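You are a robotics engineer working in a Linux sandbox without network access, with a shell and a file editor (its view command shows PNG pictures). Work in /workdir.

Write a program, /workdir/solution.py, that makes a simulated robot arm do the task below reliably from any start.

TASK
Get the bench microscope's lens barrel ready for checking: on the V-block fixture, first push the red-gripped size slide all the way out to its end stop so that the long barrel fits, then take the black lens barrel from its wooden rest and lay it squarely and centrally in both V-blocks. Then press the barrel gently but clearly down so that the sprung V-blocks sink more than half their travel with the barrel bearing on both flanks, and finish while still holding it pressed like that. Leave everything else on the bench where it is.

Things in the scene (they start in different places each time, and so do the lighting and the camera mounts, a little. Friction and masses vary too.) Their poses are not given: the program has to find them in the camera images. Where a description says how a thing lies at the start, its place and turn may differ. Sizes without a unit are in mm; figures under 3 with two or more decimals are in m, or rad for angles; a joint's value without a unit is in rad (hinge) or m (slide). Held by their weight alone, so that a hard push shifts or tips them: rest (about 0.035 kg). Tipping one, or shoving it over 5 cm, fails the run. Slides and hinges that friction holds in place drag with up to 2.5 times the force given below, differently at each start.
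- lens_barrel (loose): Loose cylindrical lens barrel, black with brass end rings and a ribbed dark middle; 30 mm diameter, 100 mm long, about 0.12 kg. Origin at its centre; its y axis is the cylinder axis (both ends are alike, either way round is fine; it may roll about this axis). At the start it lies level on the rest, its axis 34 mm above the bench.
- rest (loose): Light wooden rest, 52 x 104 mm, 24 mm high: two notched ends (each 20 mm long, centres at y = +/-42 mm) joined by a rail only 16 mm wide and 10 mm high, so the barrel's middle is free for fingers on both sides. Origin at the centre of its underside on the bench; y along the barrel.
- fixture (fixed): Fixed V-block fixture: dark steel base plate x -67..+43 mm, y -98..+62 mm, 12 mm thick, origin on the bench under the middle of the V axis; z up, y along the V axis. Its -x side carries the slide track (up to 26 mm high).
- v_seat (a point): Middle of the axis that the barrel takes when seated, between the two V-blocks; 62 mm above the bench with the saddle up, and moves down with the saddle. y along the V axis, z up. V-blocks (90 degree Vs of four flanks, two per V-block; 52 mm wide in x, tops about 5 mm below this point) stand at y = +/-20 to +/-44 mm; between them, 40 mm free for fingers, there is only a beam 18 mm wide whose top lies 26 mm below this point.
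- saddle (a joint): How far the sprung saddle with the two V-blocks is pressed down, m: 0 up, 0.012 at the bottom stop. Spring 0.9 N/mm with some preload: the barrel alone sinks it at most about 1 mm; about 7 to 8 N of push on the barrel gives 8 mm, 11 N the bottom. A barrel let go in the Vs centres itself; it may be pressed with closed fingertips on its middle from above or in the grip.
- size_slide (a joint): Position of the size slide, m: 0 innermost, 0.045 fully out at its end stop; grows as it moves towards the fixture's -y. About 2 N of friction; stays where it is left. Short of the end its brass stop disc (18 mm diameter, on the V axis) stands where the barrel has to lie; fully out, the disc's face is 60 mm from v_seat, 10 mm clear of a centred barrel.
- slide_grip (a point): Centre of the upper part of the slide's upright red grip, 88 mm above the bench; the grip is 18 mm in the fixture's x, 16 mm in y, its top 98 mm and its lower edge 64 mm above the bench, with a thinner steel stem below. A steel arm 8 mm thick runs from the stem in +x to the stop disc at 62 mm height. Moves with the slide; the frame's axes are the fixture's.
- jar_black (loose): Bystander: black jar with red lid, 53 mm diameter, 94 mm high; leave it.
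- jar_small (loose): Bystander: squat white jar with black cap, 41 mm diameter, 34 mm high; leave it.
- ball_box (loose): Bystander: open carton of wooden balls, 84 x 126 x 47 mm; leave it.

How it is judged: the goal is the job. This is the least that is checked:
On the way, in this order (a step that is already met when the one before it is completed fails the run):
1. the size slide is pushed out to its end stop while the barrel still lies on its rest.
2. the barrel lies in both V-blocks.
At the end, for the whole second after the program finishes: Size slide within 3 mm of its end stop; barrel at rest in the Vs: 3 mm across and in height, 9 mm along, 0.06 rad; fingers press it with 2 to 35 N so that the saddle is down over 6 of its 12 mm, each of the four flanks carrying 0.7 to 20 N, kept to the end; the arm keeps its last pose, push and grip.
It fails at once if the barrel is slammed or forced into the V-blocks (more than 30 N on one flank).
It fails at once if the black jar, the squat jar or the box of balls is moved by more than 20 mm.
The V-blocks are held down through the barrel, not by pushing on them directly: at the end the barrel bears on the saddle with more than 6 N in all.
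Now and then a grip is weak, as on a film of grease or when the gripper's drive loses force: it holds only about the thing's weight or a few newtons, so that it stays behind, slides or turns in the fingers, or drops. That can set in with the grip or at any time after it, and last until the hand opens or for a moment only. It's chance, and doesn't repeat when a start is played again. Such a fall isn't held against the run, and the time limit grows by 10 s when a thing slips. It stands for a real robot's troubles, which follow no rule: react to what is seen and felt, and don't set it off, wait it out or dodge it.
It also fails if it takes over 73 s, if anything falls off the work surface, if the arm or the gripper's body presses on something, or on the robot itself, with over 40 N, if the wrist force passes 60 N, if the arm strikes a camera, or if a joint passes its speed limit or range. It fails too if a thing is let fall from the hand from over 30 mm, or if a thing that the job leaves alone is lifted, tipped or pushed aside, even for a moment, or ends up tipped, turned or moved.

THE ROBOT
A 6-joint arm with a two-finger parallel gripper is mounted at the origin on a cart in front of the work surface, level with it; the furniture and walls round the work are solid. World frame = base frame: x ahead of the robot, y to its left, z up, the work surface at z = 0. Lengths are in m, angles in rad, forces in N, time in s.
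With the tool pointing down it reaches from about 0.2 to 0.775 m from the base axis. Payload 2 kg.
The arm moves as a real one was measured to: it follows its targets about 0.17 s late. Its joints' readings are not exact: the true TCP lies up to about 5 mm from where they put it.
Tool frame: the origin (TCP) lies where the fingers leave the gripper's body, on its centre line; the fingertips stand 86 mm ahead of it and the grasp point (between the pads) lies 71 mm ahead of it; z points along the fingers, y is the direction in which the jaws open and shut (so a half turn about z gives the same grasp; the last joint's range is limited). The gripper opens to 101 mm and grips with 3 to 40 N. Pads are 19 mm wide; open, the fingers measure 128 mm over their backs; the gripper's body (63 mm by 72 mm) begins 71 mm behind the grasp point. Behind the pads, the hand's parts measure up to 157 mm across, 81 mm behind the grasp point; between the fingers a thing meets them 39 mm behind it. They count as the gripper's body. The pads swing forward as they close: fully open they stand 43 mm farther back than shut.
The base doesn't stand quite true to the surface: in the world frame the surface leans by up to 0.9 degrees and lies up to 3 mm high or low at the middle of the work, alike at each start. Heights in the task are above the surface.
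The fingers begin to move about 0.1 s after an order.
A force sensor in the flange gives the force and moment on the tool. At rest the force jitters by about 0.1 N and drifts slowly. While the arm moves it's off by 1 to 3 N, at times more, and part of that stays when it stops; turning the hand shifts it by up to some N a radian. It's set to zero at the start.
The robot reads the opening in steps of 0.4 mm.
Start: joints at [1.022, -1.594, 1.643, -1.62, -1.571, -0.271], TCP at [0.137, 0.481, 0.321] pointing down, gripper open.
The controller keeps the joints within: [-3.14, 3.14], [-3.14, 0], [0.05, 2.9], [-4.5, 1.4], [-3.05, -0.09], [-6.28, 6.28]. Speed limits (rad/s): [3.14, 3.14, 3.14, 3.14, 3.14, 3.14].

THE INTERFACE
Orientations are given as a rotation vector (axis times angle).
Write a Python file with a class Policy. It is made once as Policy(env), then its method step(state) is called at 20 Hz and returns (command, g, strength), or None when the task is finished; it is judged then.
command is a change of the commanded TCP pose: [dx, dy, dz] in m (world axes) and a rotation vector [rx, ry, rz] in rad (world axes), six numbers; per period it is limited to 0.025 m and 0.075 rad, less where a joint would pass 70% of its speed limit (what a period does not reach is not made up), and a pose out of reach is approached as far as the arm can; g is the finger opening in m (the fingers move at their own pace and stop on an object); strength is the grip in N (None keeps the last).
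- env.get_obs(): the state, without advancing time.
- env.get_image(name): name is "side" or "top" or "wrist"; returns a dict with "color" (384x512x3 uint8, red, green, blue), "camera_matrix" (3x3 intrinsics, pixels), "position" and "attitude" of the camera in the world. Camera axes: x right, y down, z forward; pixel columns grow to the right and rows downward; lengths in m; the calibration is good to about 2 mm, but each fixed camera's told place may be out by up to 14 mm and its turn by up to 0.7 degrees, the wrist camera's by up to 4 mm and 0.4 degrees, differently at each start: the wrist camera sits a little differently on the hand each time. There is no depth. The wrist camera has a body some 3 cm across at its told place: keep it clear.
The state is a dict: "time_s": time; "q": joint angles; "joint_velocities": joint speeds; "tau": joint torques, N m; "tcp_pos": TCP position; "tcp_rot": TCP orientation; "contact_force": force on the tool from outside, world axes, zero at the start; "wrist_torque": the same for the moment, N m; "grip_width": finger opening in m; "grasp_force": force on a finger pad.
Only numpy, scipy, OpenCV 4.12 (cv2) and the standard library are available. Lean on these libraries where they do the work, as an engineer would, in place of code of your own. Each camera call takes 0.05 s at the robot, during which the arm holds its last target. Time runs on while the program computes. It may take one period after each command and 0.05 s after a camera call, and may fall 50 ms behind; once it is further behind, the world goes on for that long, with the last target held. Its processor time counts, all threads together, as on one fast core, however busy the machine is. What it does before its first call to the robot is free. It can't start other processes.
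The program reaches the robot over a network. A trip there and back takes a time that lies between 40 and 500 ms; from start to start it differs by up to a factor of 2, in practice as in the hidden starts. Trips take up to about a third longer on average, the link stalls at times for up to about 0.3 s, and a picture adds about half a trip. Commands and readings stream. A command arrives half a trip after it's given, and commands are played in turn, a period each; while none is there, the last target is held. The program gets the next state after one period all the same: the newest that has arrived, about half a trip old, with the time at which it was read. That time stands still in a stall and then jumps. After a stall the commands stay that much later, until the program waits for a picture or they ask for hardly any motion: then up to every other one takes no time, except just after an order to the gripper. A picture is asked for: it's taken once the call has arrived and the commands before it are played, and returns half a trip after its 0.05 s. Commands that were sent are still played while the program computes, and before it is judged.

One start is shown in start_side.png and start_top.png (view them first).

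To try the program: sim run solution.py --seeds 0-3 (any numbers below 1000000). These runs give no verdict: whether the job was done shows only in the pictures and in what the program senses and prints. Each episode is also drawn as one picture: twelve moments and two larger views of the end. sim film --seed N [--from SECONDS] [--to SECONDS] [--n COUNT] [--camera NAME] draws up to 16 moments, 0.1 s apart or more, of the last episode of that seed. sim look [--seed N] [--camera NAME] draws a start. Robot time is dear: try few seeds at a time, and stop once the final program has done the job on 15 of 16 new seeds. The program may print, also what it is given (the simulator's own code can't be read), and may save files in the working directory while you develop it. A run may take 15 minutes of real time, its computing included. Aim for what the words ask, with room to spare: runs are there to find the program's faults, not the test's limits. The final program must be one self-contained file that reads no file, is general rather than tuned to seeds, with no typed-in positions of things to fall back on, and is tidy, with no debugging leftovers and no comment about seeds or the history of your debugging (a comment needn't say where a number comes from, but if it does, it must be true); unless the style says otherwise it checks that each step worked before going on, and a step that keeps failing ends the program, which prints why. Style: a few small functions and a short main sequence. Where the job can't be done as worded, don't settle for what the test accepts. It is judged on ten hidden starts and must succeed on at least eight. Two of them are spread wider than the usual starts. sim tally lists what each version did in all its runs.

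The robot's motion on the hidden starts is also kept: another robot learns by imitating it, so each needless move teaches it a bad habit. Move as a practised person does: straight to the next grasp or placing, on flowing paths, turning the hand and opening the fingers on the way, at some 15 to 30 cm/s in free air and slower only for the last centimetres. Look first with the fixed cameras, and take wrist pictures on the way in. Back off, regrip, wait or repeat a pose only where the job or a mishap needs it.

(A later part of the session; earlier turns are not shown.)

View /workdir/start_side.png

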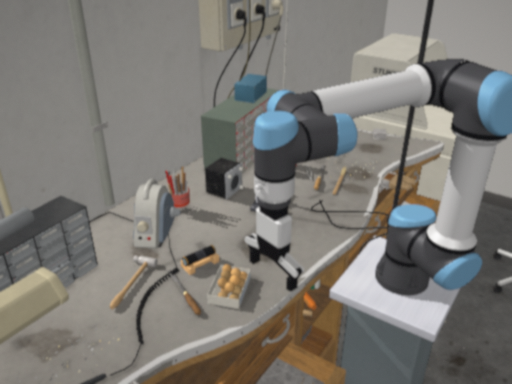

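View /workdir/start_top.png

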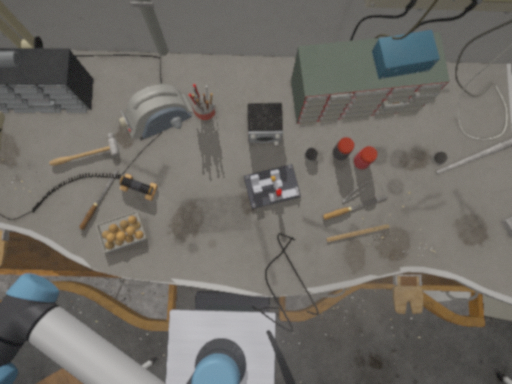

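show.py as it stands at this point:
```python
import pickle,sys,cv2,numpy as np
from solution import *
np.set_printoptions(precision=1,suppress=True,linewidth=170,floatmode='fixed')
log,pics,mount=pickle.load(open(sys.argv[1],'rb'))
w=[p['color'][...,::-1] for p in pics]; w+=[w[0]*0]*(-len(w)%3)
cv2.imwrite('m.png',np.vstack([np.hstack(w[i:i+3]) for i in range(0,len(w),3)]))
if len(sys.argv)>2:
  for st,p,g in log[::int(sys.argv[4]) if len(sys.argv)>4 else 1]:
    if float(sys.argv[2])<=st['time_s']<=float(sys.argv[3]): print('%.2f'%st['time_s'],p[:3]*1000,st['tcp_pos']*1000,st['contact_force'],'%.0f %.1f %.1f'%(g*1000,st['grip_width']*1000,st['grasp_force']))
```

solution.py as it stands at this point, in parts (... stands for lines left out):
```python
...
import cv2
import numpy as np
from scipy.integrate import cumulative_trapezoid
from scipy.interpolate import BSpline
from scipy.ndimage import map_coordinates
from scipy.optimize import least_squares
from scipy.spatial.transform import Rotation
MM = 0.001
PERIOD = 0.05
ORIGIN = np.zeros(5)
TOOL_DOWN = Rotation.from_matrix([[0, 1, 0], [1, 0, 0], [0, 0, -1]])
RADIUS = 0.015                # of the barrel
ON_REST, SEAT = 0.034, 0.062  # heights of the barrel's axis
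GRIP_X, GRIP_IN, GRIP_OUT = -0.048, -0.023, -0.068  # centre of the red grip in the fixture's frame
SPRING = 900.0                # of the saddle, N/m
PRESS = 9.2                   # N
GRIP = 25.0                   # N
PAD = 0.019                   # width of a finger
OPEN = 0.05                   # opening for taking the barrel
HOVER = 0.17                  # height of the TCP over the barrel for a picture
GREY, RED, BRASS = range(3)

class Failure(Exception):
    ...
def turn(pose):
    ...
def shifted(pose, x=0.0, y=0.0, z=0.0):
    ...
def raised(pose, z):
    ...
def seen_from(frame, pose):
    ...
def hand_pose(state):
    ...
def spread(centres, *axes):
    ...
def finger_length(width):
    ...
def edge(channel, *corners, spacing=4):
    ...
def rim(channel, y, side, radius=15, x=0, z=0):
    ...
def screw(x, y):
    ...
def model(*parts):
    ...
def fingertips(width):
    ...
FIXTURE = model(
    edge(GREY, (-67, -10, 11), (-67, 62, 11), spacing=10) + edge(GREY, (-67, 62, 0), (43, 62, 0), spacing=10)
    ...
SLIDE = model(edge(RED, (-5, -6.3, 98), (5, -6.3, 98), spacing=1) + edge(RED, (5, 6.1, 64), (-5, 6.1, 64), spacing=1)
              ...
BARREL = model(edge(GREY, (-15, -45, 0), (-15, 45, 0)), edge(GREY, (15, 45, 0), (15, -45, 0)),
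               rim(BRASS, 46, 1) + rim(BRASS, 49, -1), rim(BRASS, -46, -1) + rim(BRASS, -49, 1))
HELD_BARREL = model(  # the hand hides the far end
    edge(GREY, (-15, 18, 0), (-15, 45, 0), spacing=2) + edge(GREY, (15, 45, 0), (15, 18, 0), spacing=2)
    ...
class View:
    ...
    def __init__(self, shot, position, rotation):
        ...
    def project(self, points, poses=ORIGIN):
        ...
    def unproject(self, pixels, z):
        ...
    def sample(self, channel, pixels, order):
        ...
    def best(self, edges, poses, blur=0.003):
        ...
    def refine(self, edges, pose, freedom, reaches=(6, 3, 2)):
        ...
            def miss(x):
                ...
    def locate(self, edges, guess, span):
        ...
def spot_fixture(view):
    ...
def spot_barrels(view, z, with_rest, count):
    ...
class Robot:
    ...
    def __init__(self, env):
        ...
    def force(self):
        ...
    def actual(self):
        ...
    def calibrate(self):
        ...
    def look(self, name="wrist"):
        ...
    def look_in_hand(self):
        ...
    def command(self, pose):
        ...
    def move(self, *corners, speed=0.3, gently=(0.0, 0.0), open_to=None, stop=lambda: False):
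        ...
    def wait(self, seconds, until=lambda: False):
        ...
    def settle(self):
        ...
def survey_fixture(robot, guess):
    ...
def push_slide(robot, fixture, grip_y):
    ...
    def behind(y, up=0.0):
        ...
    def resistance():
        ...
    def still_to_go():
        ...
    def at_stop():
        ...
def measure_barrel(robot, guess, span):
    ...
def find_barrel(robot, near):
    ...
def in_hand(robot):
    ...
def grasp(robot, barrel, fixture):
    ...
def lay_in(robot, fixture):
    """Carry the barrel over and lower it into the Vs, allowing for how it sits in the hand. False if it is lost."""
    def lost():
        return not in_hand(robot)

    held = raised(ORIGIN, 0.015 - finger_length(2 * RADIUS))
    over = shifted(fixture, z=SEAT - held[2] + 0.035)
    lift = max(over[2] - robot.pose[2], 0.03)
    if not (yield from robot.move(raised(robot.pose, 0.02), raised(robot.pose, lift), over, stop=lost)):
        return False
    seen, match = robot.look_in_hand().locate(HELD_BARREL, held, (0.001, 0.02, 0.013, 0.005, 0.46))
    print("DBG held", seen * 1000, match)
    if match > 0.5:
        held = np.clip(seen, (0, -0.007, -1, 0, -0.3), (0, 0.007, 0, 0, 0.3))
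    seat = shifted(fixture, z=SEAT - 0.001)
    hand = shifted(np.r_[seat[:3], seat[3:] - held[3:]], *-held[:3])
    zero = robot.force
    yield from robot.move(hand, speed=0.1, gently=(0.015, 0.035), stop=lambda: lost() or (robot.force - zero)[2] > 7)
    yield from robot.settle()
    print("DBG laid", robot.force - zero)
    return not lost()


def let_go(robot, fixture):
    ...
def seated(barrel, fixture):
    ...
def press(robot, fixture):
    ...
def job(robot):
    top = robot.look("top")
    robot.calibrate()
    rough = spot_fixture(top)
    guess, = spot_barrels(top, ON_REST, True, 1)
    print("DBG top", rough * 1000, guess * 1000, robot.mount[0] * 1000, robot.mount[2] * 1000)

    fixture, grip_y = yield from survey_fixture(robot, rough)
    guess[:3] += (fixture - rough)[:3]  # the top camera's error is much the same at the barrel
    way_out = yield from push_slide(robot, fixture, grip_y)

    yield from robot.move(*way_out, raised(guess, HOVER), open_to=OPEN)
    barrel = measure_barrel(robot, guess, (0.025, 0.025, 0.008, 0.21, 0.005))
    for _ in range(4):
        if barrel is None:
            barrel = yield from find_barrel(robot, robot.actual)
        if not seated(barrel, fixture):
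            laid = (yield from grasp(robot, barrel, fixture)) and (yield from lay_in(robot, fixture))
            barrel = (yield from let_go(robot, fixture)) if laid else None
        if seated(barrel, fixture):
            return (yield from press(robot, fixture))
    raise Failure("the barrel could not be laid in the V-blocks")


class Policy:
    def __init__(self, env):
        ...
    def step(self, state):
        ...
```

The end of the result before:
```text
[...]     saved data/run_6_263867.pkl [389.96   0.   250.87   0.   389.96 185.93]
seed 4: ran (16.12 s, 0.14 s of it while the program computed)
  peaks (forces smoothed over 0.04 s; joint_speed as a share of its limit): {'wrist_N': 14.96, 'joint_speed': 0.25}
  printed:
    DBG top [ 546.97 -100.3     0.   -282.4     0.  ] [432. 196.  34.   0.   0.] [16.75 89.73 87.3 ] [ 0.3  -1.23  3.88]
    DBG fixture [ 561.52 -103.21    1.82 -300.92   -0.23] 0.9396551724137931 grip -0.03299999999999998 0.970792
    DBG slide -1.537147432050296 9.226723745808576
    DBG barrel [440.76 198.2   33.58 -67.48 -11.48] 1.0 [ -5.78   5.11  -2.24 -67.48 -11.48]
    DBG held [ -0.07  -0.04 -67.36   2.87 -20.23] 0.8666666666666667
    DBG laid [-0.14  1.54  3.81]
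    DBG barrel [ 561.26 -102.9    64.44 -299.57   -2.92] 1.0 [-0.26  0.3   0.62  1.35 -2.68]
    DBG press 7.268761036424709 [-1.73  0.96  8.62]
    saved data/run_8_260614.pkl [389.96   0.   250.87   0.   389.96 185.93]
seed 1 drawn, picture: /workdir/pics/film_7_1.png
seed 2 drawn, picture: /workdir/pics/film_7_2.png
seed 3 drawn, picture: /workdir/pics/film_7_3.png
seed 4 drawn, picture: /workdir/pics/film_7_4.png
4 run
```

```bash
cd /workdir; cat > curve.py <<'E'
import pickle,sys,numpy as np
np.set_printoptions(precision=1,suppress=True,linewidth=200,floatmode='fixed')
for f in sys.argv[1:]:
    log,pics,m=pickle.load(open(f,'rb'))
    L=[l for l in log if l[0]['time_s']>pics[-1]['st']['time_s']]
    z=np.array([l[0]['tcp_pos'][2] for l in L])*1000;F=np.array([l[0]['contact_force'][2] for l in L]);g=np.array([l[0]['grasp_force'] for l in L])
    k=np.argmax(g>0.05)
    print(f,'travel since first pad contact %.1f..%.1f'%(z[k]-z[-1],z[k-1]-z[-1]),'time %.1f'%(L[-1][0]['time_s']-L[0][0]['time_s']))
    if len(sys.argv)<6: print(z-z[-1]);print(F)
E
python3 curve.py data/run_[5-8]_*; python3 show.py data/run_6_263867.pkl 3 15 2
```

```bash
cd /workdir; sim film --seed 3 --from 3.5 --to 15.5 --n 16 --camera wrist
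```

```text
data/run_5_256689.pkl travel since first pad contact 9.1..10.2 time 1.9
[15.9 17.0 17.6 18.0 18.2 18.3 18.4 18.4 18.4 18.2 17.7 16.9 16.0 14.8 13.7 12.5 11.3 10.2  9.1  7.9  6.8  5.7  4.6  3.6  2.7  2.1  1.7  1.3  1.0  0.7  0.5  0.3  0.1  0.0 -0.0 -0.0 -0.0 -0.0 -0.0
  0.0]
[0.8 0.6 0.3 0.6 0.1 0.1 0.2 0.1 0.3 0.4 0.6 0.4 0.4 0.4 0.4 0.3 0.1 0.5 1.2 2.8 3.3 4.4 5.2 6.1 6.4 6.8 7.0 7.5 7.9 8.3 8.3 8.7 8.8 9.0 8.9 8.9 8.9 8.8 8.6 8.6]
data/run_6_263867.pkl travel since first pad contact 7.7..8.7 time 1.7
[14.3 15.6 16.4 16.8 17.0 17.1 17.2 17.2 17.1 16.7 16.0 15.0 14.0 13.1 12.0 10.9  9.8  8.7  7.7  6.4  5.5  4.2  3.2  2.3  1.7  1.2  0.7  0.3  0.1  0.0  0.0  0.1  0.1  0.0  0.0]
[-0.6 -0.6 -1.2 -1.1 -1.0 -1.2 -0.8 -1.0 -1.0 -0.8 -0.9 -0.6 -0.6 -0.3 -0.6 -0.5 -0.6 -0.2  1.1  2.0  3.0  3.5  3.9  5.5  6.2  6.5  7.4  7.4  7.4  7.5  7.4  7.5  7.6  7.6  7.8]
data/run_7_249456.pkl travel since first pad contact 8.9..10.3 time 1.9
[14.8 16.0 16.7 17.1 17.3 17.4 17.5 17.5 17.5 17.2 16.5 15.7 14.6 13.6 12.6 11.2 10.3  8.9  7.7  6.6  5.5  4.3  3.3  2.5  1.8  1.3  0.9  0.7  0.5  0.4  0.2  0.1  0.1  0.0  0.0  0.0  0.0  0.0  0.0]
[ 0.3  0.2  0.4 -0.2 -0.2 -0.3 -0.5 -0.4  0.1 -0.3 -0.0  0.1 -0.0  0.1  0.3  0.3  0.2  0.4  1.9  2.9  3.5  4.9  5.4  6.4  7.1  7.2  7.6  7.7  8.1  8.1  8.2  8.5  8.3  8.4  8.5  8.3  8.4  8.5  8.6]
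data/run_8_260614.pkl travel since first pad contact 8.1..9.3 time 1.9
[13.8 15.5 16.3 16.7 17.0 17.1 17.2 17.2 17.1 16.7 16.0 15.0 14.2 12.8 11.7 10.5  9.3  8.1  7.0  5.9  5.0  3.8  2.9  2.3  1.5  1.0  0.7  0.5  0.3  0.2  0.1  0.1  0.1  0.0  0.0  0.0 -0.0 -0.0  0.0]
[ 0.2 -0.0 -0.0  0.1 -0.3 -0.3 -0.2 -0.0  0.1  0.5  0.2  0.3  0.3  0.1 -0.0  0.0  0.5  2.6  2.2  3.0  3.9  4.8  5.8  6.5  7.1  7.3  7.7  8.1  8.0  8.0  8.2  8.2  8.3  8.4  8.4  8.4  8.4  8.2  8.3]
3.00 [421.6 -89.0 220.1] [408.8 -62.0 225.0] [-0.8 -0.5 -1.0] 101 100.8 0.0
3.10 [421.6 -89.2 219.3] [415.5 -76.1 222.4] [-1.4 -0.8 -0.8] 0 100.8 0.0
3.38 [419.3 -85.3 214.1] [421.6 -89.0 220.1] [-1.1 -0.0 -0.7] 0 100.8 0.0
3.49 [415.0 -78.5 203.5] [421.7 -89.1 219.6] [-0.7 -0.3 -0.0] 0 98.6 0.0
3.59 [411.3 -72.3 190.7] [420.4 -87.1 216.5] [-0.6 -0.1  0.3] 0 90.9 0.0
3.69 [409.9 -70.2 176.6] [417.6 -82.4 209.3] [-0.5 -0.0  0.1] 0 79.8 0.0
3.79 [410.0 -72.5 167.7] [414.1 -76.7 198.6] [-0.3  0.7 -0.1] 0 65.3 0.0
3.89 [410.2 -77.2 164.5] [411.7 -72.8 185.9] [-0.7  0.8 -0.3] 0 48.9 0.0
3.99 [410.5 -83.1 164.4] [410.5 -72.3 175.0] [-0.2  0.2 -0.8] 0 33.2 0.0
4.09 [410.8 -89.1 164.4] [410.3 -74.9 168.5] [-1.1  0.5 -0.2] 0 20.6 0.0
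4.19 [411.1 -95.0 164.4] [410.4 -79.6 165.7] [-0.3  0.7 -0.9] 0 8.0 0.0
4.29 [ 411.3 -101.0  164.4] [410.6 -85.1 164.8] [-0.2  0.4 -0.3] 0 0.0 0.0
4.39 [ 411.6 -106.9  164.4] [410.9 -90.9 164.6] [-1.2 -0.1 -0.3] 0 -0.0 0.0
4.49 [ 411.9 -112.8  164.4] [411.2 -96.6 164.5] [-1.3  3.2  2.8] 0 0.0 1.3
4.59 [ 412.2 -118.8  164.5] [ 411.6 -102.5  164.5] [-0.1  2.8  2.4] 0 0.0 1.3
4.69 [ 412.4 -124.7  164.5] [ 411.9 -108.4  164.5] [0.4 3.2 1.7] 0 0.0 1.3
4.78 [ 412.6 -128.1  164.5] [ 412.2 -113.9  164.5] [0.9 2.8 0.8] 0 -0.0 1.3
4.89 [ 412.6 -128.5  164.5] [ 412.5 -120.2  164.5] [ 1.5  3.8 -0.2] 0 -0.0 1.3
4.99 [ 412.6 -128.9  164.5] [ 412.7 -124.8  164.6] [ 0.6  2.6 -0.1] 0 -0.0 1.2
5.09 [ 412.7 -129.2  164.5] [ 412.8 -127.0  164.5] [1.6 2.4 0.2] 0 -0.0 1.2
5.19 [ 412.7 -129.6  164.5] [ 412.8 -128.0  164.5] [1.3 5.0 1.0] 0 -0.0 2.2
5.29 [ 412.6 -128.7  164.5] [ 412.8 -128.3  164.5] [0.0 9.0 3.9] 0 0.0 4.2
5.39 [ 412.3 -121.7  166.7] [ 412.8 -128.4  164.5] [-1.0 12.0  6.2] 0 0.0 5.8
5.49 [ 411.9 -113.4  178.0] [ 412.8 -128.1  164.6] [ 1.5  4.7 -0.5] 0 -0.0 2.2
5.58 [ 414.3 -104.0  193.4] [ 412.5 -125.4  165.6] [-0.2 -0.2 -1.2] 0 -0.0 0.0
5.69 [422.2 -85.0 198.6] [ 412.1 -118.4  172.5] [-0.9  0.2 -1.0] 0 -0.0 0.0
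5.79 [430.9 -64.6 201.3] [ 413.6 -110.2  184.1] [-0.9 -0.8 -0.7] 0 -0.0 0.0
5.89 [439.6 -44.3 203.0] [418.6 -96.2 193.0] [-1.5  0.6  0.2] 50 -0.0 0.0
5.98 [448.4 -24.0 204.0] [425.3 -79.7 197.8] [-1.0  0.2  0.1] 50 -0.0 0.0
6.08 [457.2  -3.7 204.7] [433.5 -60.2 201.0] [-0.4 -0.5 -1.3] 50 9.2 0.0
6.19 [466.0  16.5 205.1] [442.8 -38.5 203.0] [-0.0 -1.0 -0.0] 50 22.9 0.0
6.29 [474.9  36.7 205.3] [451.5 -18.4 204.1] [-0.4  0.1 -0.2] 50 35.5 0.0
6.38 [483.7  56.9 205.3] [459.6   0.2 204.8] [ 0.4 -0.0 -0.6] 50 47.4 0.0
6.49 [492.6  77.1 205.2] [469.1  22.1 205.2] [-0.1 -0.9 -0.5] 50 50.0 0.0
6.59 [500.7  95.7 205.0] [477.9  42.3 205.4] [ 0.6 -0.5  0.7] 50 50.0 0.0
6.69 [506.9 109.7 204.7] [486.8  62.4 205.4] [ 0.2  0.4 -0.9] 50 50.0 0.0
6.79 [511.0 119.0 204.5] [495.2  81.7 205.2] [ 0.8 -0.4 -1.4] 50 50.0 0.0
6.89 [512.5 122.6 204.5] [502.3  98.2 205.0] [ 0.8 -0.8 -1.6] 50 50.0 0.0
6.99 [513.1 123.8 204.4] [507.5 110.6 204.7] [ 1.5 -1.0 -1.0] 50 50.0 0.0
7.09 [513.2 124.4 203.4] [510.7 118.2 204.5] [ 1.2 -1.1 -0.3] 50 50.0 0.0
7.32 [512.6 124.5 196.3] [513.0 123.7 204.4] [ 0.2 -1.3 -0.8] 50 50.0 0.0
7.43 [511.4 124.7 182.5] [513.2 124.2 203.8] [ 0.4 -1.3 -0.5] 50 50.0 0.0
7.53 [510.0 124.9 162.1] [513.1 124.4 201.4] [ 1.0 -1.5 -0.1] 50 50.0 0.0
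7.63 [509.0 125.0 141.5] [512.7 124.5 195.3] [ 0.8 -0.9  0.3] 50 50.0 0.0
7.73 [508.6 125.1 127.5] [511.9 124.6 182.7] [ 0.7 -1.8  0.6] 50 50.0 0.0
7.83 [508.4 125.1 120.0] [510.8 124.8 164.7] [ 0.9 -2.0 -0.2] 50 50.0 0.0
7.93 [508.3 125.1 114.1] [509.7 124.9 146.4] [-0.1 -0.7  0.1] 50 50.0 0.0
8.03 [508.3 125.1 108.3] [509.0 125.0 132.2] [ 0.4 -1.6 -0.5] 50 50.0 0.0
8.13 [508.3 125.1 102.7] [508.6 125.1 122.9] [-0.0 -2.0 -0.6] 50 50.0 0.0
8.23 [508.3 125.1 101.6] [508.4 125.1 115.8] [ 0.2 -1.0 -0.4] 24 50.0 0.0
8.32 [508.3 125.1 101.6] [508.4 125.1 110.1] [ 0.5 -1.5 -0.2] 24 50.0 0.0
8.43 [508.3 125.1 101.6] [508.3 125.1 104.9] [ 0.6 -1.6 -0.4] 24 50.0 0.0
8.53 [508.3 125.1 101.6] [508.2 125.1 102.7] [ 0.4 -1.2 -1.0] 24 39.7 0.0
8.62 [508.3 125.1 102.8] [508.3 125.1 102.1] [-1.2 -0.9  5.0] 24 29.0 24.3
8.73 [508.3 125.1 110.2] [508.3 125.1 102.0] [-2.1 -1.1  5.5] 24 29.0 24.0
8.83 [508.3 125.1 124.4] [508.3 125.1 102.1] [-1.2 -1.0  2.9] 24 29.0 23.7
8.93 [508.2 124.7 145.4] [508.1 125.1 103.9] [ 0.7 -1.1 -2.6] 24 29.0 23.3
9.03 [503.9 108.0 154.4] [508.1 125.1 110.7] [ 0.9 -0.5 -3.1] 24 29.0 23.3
9.13 [499.1  88.8 158.1] [508.2 125.0 123.8] [ 0.6 -1.1 -3.3] 24 29.0 23.3
9.22 [494.3  69.6 160.5] [507.7 121.6 138.5] [ 0.8  0.5 -1.2] 24 29.0 23.3
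9.33 [489.5  50.4 162.0] [504.5 108.4 150.2] [-0.0 -1.3 -1.5] 24 29.0 23.3
9.43 [484.7  31.1 163.2] [500.2  91.5 156.0] [-0.6 -0.3 -1.2] 24 29.0 23.3
9.53 [479.8  11.9 164.0] [495.5  73.0 159.3] [ 0.2 -0.8 -0.6] 24 29.0 23.3
9.63 [475.0  -7.4 164.6] [490.8  53.9 161.4] [-0.2 -0.0 -1.4] 24 29.0 23.3
9.73 [470.1 -26.7 165.0] [486.0  34.8 162.7] [ 0.4 -0.9 -1.4] 24 29.0 23.3
9.83 [465.6 -44.9 165.2] [481.1  15.6 163.7] [-0.2 -0.5 -1.7] 24 29.0 23.3
9.93 [462.0 -58.9 165.3] [476.3  -3.7 164.3] [-0.8 -0.6 -0.8] 24 29.0 23.3
10.03 [459.7 -68.4 165.3] [471.5 -22.8 164.8] [-0.7  0.9 -2.6] 24 29.0 23.3
10.13 [458.6 -72.7 165.3] [467.0 -40.3 165.0] [-0.9 -0.2 -1.5] 24 29.0 23.3
10.23 [458.3 -73.8 165.3] [463.4 -54.6 165.2] [-0.4 -1.4 -1.8] 24 29.0 23.3
10.33 [458.2 -74.4 164.3] [460.7 -64.7 165.2] [-1.1 -0.9 -1.7] 24 29.0 23.3
10.62 [458.2 -74.7 157.4] [458.3 -73.7 165.2] [-0.9  0.1 -2.0] 24 29.0 23.3
10.72 [458.2 -75.1 147.9] [458.2 -74.2 164.6] [-0.2  0.3 -1.9] 24 29.0 23.3
10.82 [458.2 -75.3 142.3] [458.2 -74.5 160.6] [-1.1  0.7 -1.0] 24 29.0 23.3
10.92 [458.2 -75.4 138.9] [458.2 -74.8 154.2] [-0.9 -0.3 -1.3] 24 29.0 23.3
11.03 [458.2 -75.6 135.6] [458.1 -75.1 146.7] [-0.6 -0.1 -1.8] 24 29.0 23.3
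11.08 [458.2 -75.7 132.2] [458.1 -75.2 143.7] [-0.3  0.5 -2.4] 24 29.0 23.3
11.22 [458.2 -75.8 128.9] [458.1 -75.4 138.3] [-0.8  0.1 -1.6] 24 29.0 23.3
11.32 [458.2 -75.9 127.8] [458.1 -75.5 136.0] [-0.8  0.0 -2.1] 24 29.0 23.3
11.43 [458.2 -75.9 127.8] [458.2 -75.6 133.3] [-0.7  0.1 -1.9] 24 29.0 23.3
11.53 [458.2 -75.9 127.8] [458.2 -75.8 130.4] [-0.4  0.8 -0.1] 24 29.0 23.4
11.62 [458.2 -75.9 127.8] [458.2 -75.8 128.8] [-1.3  1.3  1.4] 42 29.0 23.6
11.72 [458.2 -75.9 127.8] [458.2 -75.8 128.2] [-1.7  1.3  2.3] 42 29.0 23.6
11.82 [458.2 -75.8 131.8] [458.2 -75.9 128.0] [-0.9  0.2 -0.4] 42 35.9 0.0
11.93 [458.2 -75.4 142.6] [458.2 -75.9 127.9] [-0.7  0.2 -0.7] 42 42.0 0.0
12.02 [458.2 -74.9 158.6] [458.1 -75.8 128.9] [-0.8  0.1 -1.1] 42 42.0 0.0
12.12 [458.2 -74.5 169.4] [458.1 -75.6 134.7] [-0.4  0.4 -1.3] 42 42.0 0.0
12.22 [458.1 -74.4 173.3] [458.2 -75.3 145.7] [-1.3 -0.1 -0.4] 42 42.0 0.0
12.49 [458.1 -74.4 173.3] [458.3 -74.5 170.4] [-0.4  0.3 -0.6] 0 42.0 0.0
12.59 [458.1 -74.4 173.3] [458.2 -74.4 172.4] [-0.6  0.7 -1.2] 0 42.0 0.0
12.69 [458.1 -74.4 173.3] [458.2 -74.4 173.0] [-0.7  0.4 -1.0] 0 31.7 0.0
12.79 [458.1 -74.4 170.9] [458.2 -74.4 173.3] [-0.7  0.2 -0.8] 0 19.1 0.0
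12.89 [458.1 -74.4 168.5] [458.2 -74.4 173.2] [-0.6  0.2 -1.0] 0 6.1 0.0
12.99 [458.1 -74.4 166.1] [458.2 -74.4 172.0] [-0.6  0.4 -0.9] 0 0.0 0.0
13.09 [458.1 -74.4 163.7] [458.2 -74.4 170.0] [-0.8  0.4 -0.6] 0 -0.0 0.0
13.19 [458.1 -74.4 161.3] [458.2 -74.4 168.0] [-0.6  0.1 -0.6] 0 -0.0 0.0
13.29 [458.1 -74.4 158.9] [458.2 -74.4 165.9] [-1.0 -0.1 -0.6] 0 -0.0 0.0
13.38 [458.1 -74.4 157.1] [458.2 -74.4 163.8] [-0.2  0.0  1.1] 0 0.0 0.6
13.48 [458.1 -74.4 156.3] [458.2 -74.4 161.5] [-1.0  0.6  3.0] 0 0.0 1.6
13.59 [458.1 -74.4 155.4] [458.2 -74.4 159.2] [-1.6  0.7  3.9] 0 0.0 2.6
13.69 [458.1 -74.4 155.6] [458.3 -74.4 157.7] [-2.0  1.2  6.2] 0 0.0 3.2
13.79 [458.1 -74.4 155.8] [458.3 -74.4 156.7] [-2.6  1.2  7.4] 0 0.0 3.7
13.88 [458.1 -74.4 155.7] [458.3 -74.4 156.2] [-2.5  1.5  7.4] 0 0.0 3.9
13.98 [458.1 -74.4 155.5] [458.3 -74.4 156.1] [-2.7  1.5  7.4] 0 0.0 3.8
14.09 [458.1 -74.4 155.6] [458.3 -74.4 156.1] [-2.8  1.6  7.6] 0 0.0 3.9
14.18 [458.1 -74.4 155.6] [458.3 -74.4 156.0] [-2.9  1.6  7.8] 0 0.0 3.9
```

```text
picture: /workdir/pics/part_0_3.png
```

View /workdir/pics/part_0_3.png

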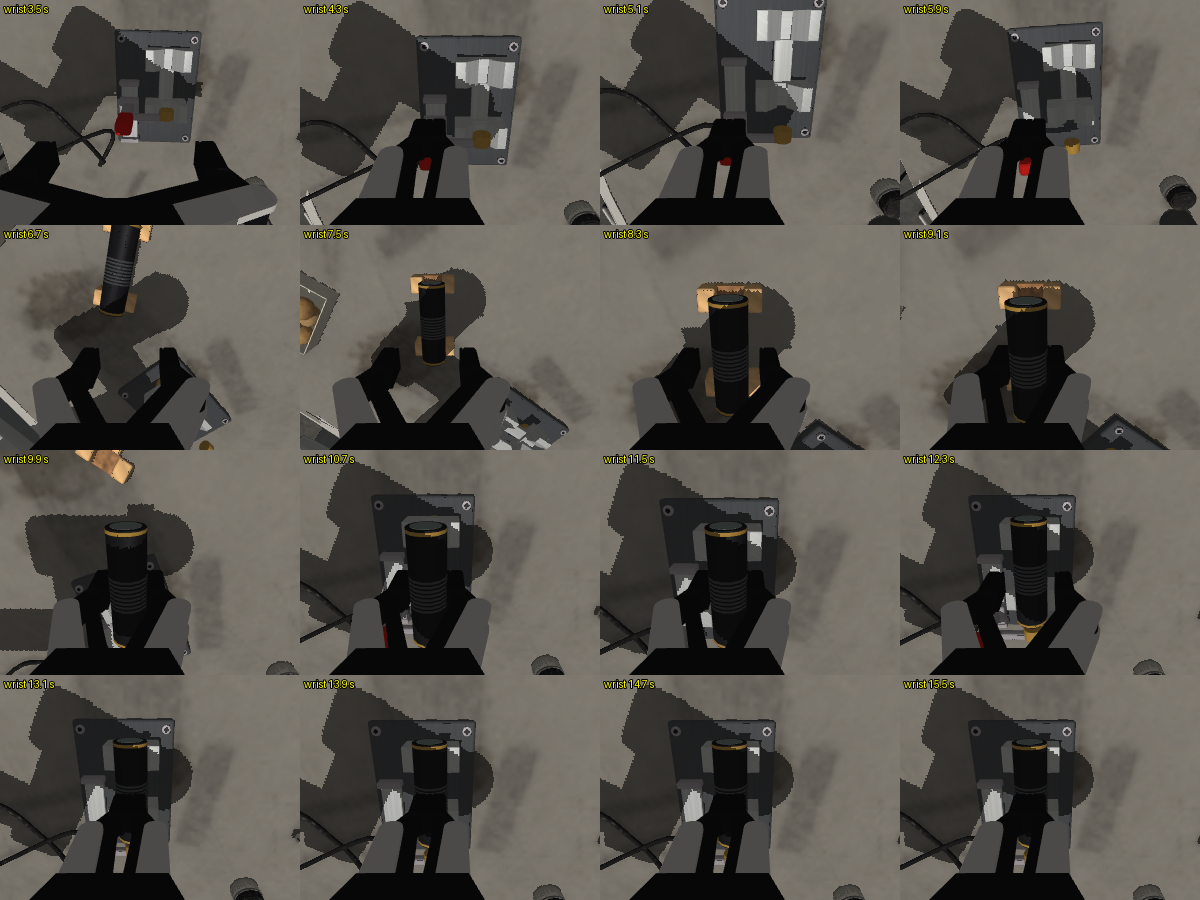

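```bash
cd /workdir; python3 - <<'E'
s=open('solution.py').read()
a=s.index('def press'); b=s.index('def job')
s=s[:a]+'''def press(robot, barrel):
    """Press on the barrel's middle with the shut fingertips until the saddle's spring pushes back with PRESS."""
    robot.width = 0.0
    yield from robot.wait(0.3)
    zero = robot.force
    touch = barrel[2] + RADIUS + finger_length(0)
    steady = 0
    for _ in range(round(6 / PERIOD)):
        push, z = (robot.force - zero)[2], robot.actual[2]
        # Height and force are read together, so this goal holds however late the readings are.
        goal = np.clip(z - (PRESS - push) / SPRING, touch - 0.013, touch - 0.008)
        yield robot.command(raised(robot.pose, np.clip(0.4 * (goal - robot.pose[2]), -0.0012, 0.0012)))
        steady = steady + 1 if 7.5 < push < 20 and touch - z > 0.0065 else 0
        if steady == 10:
            print(f"Holding the barrel about {(touch - z) / MM:.1f} mm down with {push:.1f} N.")
            print("DBG press", robot.force - zero)
            return
    raise Failure(f"the saddle does not give as it should: {push:.1f} N at {(touch - z) / MM:.1f} mm")


'''+s[b:]
s=s.replace("press(robot, fixture))","press(robot, barrel))").replace("PRESS = 9.2 ","PRESS = 9.5 ")
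s=s.replace('''    lift = max(over[2] - robot.pose[2], 0.03)
    if not (yield from robot.move(raised(robot.pose, 0.02), raised(robot.pose, lift), over, stop=lost)):
''','''    clear = 0.7 * robot.pose + 0.3 * over
    clear[2] = over[2]
    if not (yield from robot.move(raised(robot.pose, 0.7 * (over - robot.pose)[2]), clear, over, stop=lost)):
''')
s=s.replace('''        held = np.clip(seen, (0, -0.007, -1, 0, -0.3), (0, 0.007, 0, 0, 0.3))
''','''        tilt = np.clip(seen[4], -0.3, 0.3) if abs(seen[4]) > 0.06 else 0
        held = np.array([0, np.clip(seen[1], -0.007, 0.007), seen[2], 0, tilt])
''')
open('solution.py','w').write(s)
E
cat > inject.txt <<'E'

_Q = Policy
class Policy(_Q):
    n = None
    def step(s, st):
        r = super().step(st)
        if s.n is None and st['grasp_force'] > 15 and abs(st['grip_width'] - .029) < .002: s.n = 0
        if s.n is not None and r is not None:
            s.n += 1
            if DROP <= s.n < DROP + 4: r = (r[0], 0.036, r[2])
        return r
E
for k in "5 16" "6 5" "7 25"; do set -- $k; (cat solution.py hooks.txt; echo "DROP=$2"; cat inject.txt) > drop.py; sim run drop.py --seeds $1; done
```

```text
seed 5: ran (30.93 s, 1.76 s of it while the program computed)
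  peaks (forces smoothed over 0.04 s; joint_speed as a share of its limit): {'wrist_N': 14.08, 'joint_speed': 0.32}
  printed:
    DBG top [ 561.34 -127.05    0.   -176.11    0.  ] [ 460.    208.     34.   -698.13    0.  ] [16.74 89.72 87.3 ] [-0.71 -3.88  2.81]
    DBG fixture [ 567.06 -124.25    1.88 -163.78   -2.43] 0.9137931034482759 grip -0.03399999999999996 0.9786225
    DBG slide -1.8280499171396083 10.177557307798658
    DBG barrel [ 460.78  217.82   33.44 -738.52   -4.73] 1.0 [ -4.95   7.01  -2.43 -40.38  -4.73]
    DBG search [ 599.09   46.69   32.38 -487.31  160.44] [np.float64(1.0), np.float64(0.56), np.float64(0.27), np.float64(0.6), np.float64(0.28)]
    DBG barrel [ 631.95   27.82   -6.54 -412.83  101.81] 0.11538461538461539 [ 32.87 -18.87 -38.91  74.48 -58.63]
    DBG search [ 431.86 -546.89   39.98 -347.38  -61.13] [np.float64(0.21), np.float64(0.32), np.float64(0.59), np.float64(0.62), np.float64(0.62)]
    DBG barrel [ 421.47 -514.83   48.28 -389.47  191.76] 0.20512820512820512 [-10.39  32.06   8.3  -42.08 252.89]
    DBG search [ 671.84    5.48   25.46 -513.19   57.87] [np.float64(1.0), np.float64(0.29), np.float64(0.29), np.float64(0.45), np.float64(0.23)]
    DBG barrel [ 672.76    2.33   16.45 -520.74  -25.73] 1.0 [  0.92  -3.15  -9.01  -7.54 -83.6 ]
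    DBG held [  0.03   0.59 -71.21   1.47 -20.46] 0.9
    DBG laid [-2.18  1.25  2.61]
    DBG barrel [ 566.38 -123.75   63.78 -161.59  -14.76] 0.9871794871794872 [ -0.71   0.35  -0.09   2.19 -12.33]
    Holding the barrel about 7.6 mm down with 8.8 N.
    DBG press [-2.28  1.12  8.77]
    saved data/run_9_237105.pkl [389.96   0.   250.87   0.   389.96 185.93]
seed 5 drawn, picture: /workdir/pics/film_8_5.png
1 run
seed 6: ran (21.72 s, 0.68 s of it while the program computed)
  peaks (forces smoothed over 0.04 s; joint_speed as a share of its limit): {'wrist_N': 14.98, 'joint_speed': 0.33}
  printed:
    DBG top [ 454.61 -147.14    0.    -69.81    0.  ] [496.   256.    34.   174.53   0.  ] [16.73 89.73 87.29] [-0.86 -1.48 -2.15]
    DBG fixture [ 455.89 -140.61    0.62  -97.22   -3.1 ] 0.9655172413793104 grip -0.024999999999999984 0.99239695
    DBG slide -1.5917069892900977 10.425501756040516
    DBG barrel [500.35 261.38  34.18 240.85 -15.77] 1.0 [  3.07  -1.15  -0.44  66.32 -15.77]
    DBG search [499.71 257.19  32.95 239.01 -29.33] [np.float64(1.0), np.float64(0.29), np.float64(0.22), np.float64(0.45), np.float64(0.38)]
    DBG barrel [499.65 257.07  33.22 239.63 -29.77] 1.0 [-0.07 -0.12  0.27  0.62 -0.45]
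    DBG held [ -0.13   0.5  -65.82  -0.61 -21.69] 0.9333333333333333
    DBG laid [-0.61  1.51  2.97]
    DBG barrel [ 455.41 -140.09   63.2   -96.57   -4.38] 1.0 [-0.5   0.32  0.58  0.65 -1.28]
    Holding the barrel about 8.6 mm down with 9.2 N.
    DBG press [-1.86  1.98  9.16]
    saved data/run_10_241256.pkl [389.96   0.   250.87   0.   389.96 185.93]
seed 6 drawn, picture: /workdir/pics/film_9_6.png
1 run
seed 7: ran (23.85 s, 0.68 s of it while the program computed)
  peaks (forces smoothed over 0.04 s; joint_speed as a share of its limit): {'wrist_N': 12.15, 'joint_speed': 0.23}
  printed:
    DBG top [ 619.97   13.28    0.   -176.11    0.  ] [504.  244.   34.  523.6   0. ] [16.74 89.72 87.31] [ 1.4  -0.97 -0.14]
    DBG fixture [ 618.83   13.56    2.36 -199.26   -4.04] 0.9396551724137931 grip -0.02999999999999999 0.9963993
    DBG slide -1.2678590767981814 9.292242856902806
    DBG barrel [504.06 249.4   34.27 446.13 -25.82] 1.0 [  1.2    5.12  -2.09 -77.47 -25.82]
    DBG search [ 624.04   43.32   62.31 -200.53  -46.12] [np.float64(1.0), np.float64(0.27), np.float64(0.32), np.float64(0.31), np.float64(0.45)]
    DBG barrel [ 623.47   43.66   63.08 -197.15  -30.45] 0.9487179487179487 [-0.58  0.35  0.77  3.38 15.68]
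    DBG held [ -0.08  17.27 -68.17 -16.23   4.9 ] 0.6
    DBG laid [-1.71  0.67  1.01]
    DBG barrel [ 621.62   32.     64.9  -195.6   -17.7 ] 0.9358974358974359 [  2.74  18.2    0.54   3.66 -13.66]
    DBG held [ -0.34  12.11 -67.82   0.44 -38.91] 0.9
    DBG laid [-0.92  0.9   3.32]
    DBG barrel [ 618.93   19.31   64.25 -195.18  -22.07] 0.9743589743589743 [  0.06   5.51  -0.11   4.09 -18.03]
    Holding the barrel about 7.7 mm down with 9.0 N.
    DBG press [-2.35  0.21  8.76]
    saved data/run_11_256015.pkl [389.96   0.   250.87   0.   389.96 185.93]
seed 7 drawn, picture: /workdir/pics/film_10_7.png
1 run
```

View /workdir/pics/film_8_5.png

```bash
cd /workdir; python3 show.py data/run_9_237105.pkl 9.5 14 3
```

View /workdir/m.png

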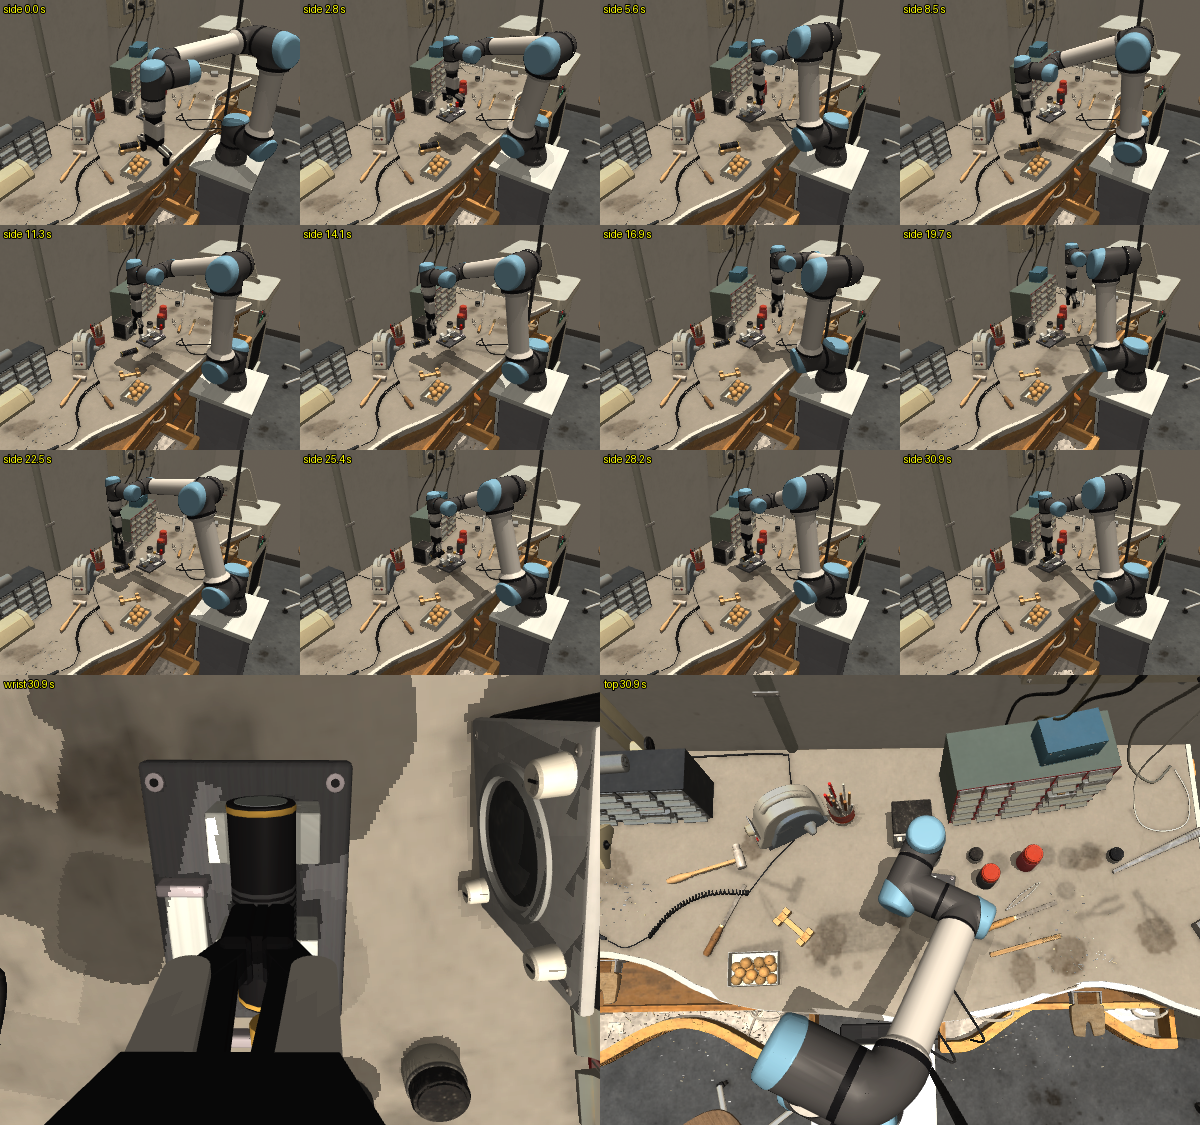

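```text
9.53 [460.8 217.8 102.4] [460.8 217.8 101.8] [ 0.3 -1.1  4.9] 24 29.0 23.9
9.68 [461.2 216.4 115.5] [460.9 217.8 101.7] [-0.5 -1.4  6.7] 24 29.0 24.0
9.83 [465.2 203.5 139.8] [460.7 217.6 103.7] [ 1.7  0.0 -1.6] 24 29.0 23.3
9.97 [475.9 169.3 156.4] [461.3 215.5 115.3] [ 1.9  0.8 -1.9] 24 29.0 23.3
10.13 [488.1 129.9 161.2] [466.3 201.1 137.5] [ 2.0  1.9 -0.8] 24 29.0 23.3
10.28 [500.4  90.4 163.5] [476.2 170.5 153.1] [ 1.0 -0.7 -2.1] 24 29.0 23.3
10.43 [512.7  50.9 164.9] [487.9 132.9 159.9] [ 0.5  1.6 -1.3] 24 29.0 23.3
10.58 [516.8  37.8 169.0] [500.2  93.8 163.0] [ 1.5 -0.1  0.3] 50 35.9 0.0
10.72 [515.6  40.0 186.8] [511.2  58.0 164.7] [ 2.4 -1.5 -0.1] 50 32.1 0.0
10.88 [512.0  46.8 218.4] [515.6  41.9 169.8] [ 1.0 -0.9 -0.6] 50 47.8 0.0
11.03 [506.2  57.9 258.9] [515.3  40.9 186.2] [0.9 0.1 0.3] 50 50.0 0.0
11.18 [500.7  68.2 293.0] [512.3  47.1 217.7] [ 1.6 -0.0 -1.5] 50 50.0 0.0
11.33 [497.2  74.7 313.3] [507.3  57.1 255.5] [ 1.3 -0.6 -0.1] 50 50.0 0.0
11.47 [496.1  76.9 320.0] [502.3  66.4 286.9] [0.1 0.4 0.9] 50 50.0 0.0
12.37 [501.0  75.5 314.4] [496.1  76.9 320.0] [ 1.2 -0.2 -0.2] 50 50.0 0.0
12.53 [515.1  71.3 298.3] [496.7  76.7 319.3] [ 0.8 -0.3 -0.2] 50 50.0 0.0
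12.67 [538.4  64.5 271.7] [501.6  75.3 314.0] [ 0.8 -0.8  0.4] 50 50.0 0.0
12.82 [565.6  56.5 240.7] [515.8  71.2 298.1] [0.8 0.2 0.6] 50 50.0 0.0
12.97 [585.8  50.6 217.5] [538.1  64.8 273.0] [-0.0 -0.1 -0.1] 50 50.0 0.0
13.12 [596.8  47.3 204.9] [563.1  57.4 244.2] [ 1.1  0.5 -1.1] 50 50.0 0.0
13.28 [598.1  46.8 202.9] [582.9  51.5 221.1] [ 1.3 -0.4 -1.0] 50 50.0 0.0
13.62 [586.1  48.4 209.2] [598.5  46.8 202.9] [ 1.0  0.1 -0.2] 50 50.0 0.0
13.77 [560.6  51.9 222.7] [596.8  47.0 203.4] [ 1.8 -0.2 -0.4] 50 50.0 0.0
13.92 [523.2  57.0 242.4] [585.8  48.4 209.2] [ 1.9 -0.1 -0.1] 50 50.0 0.0
```

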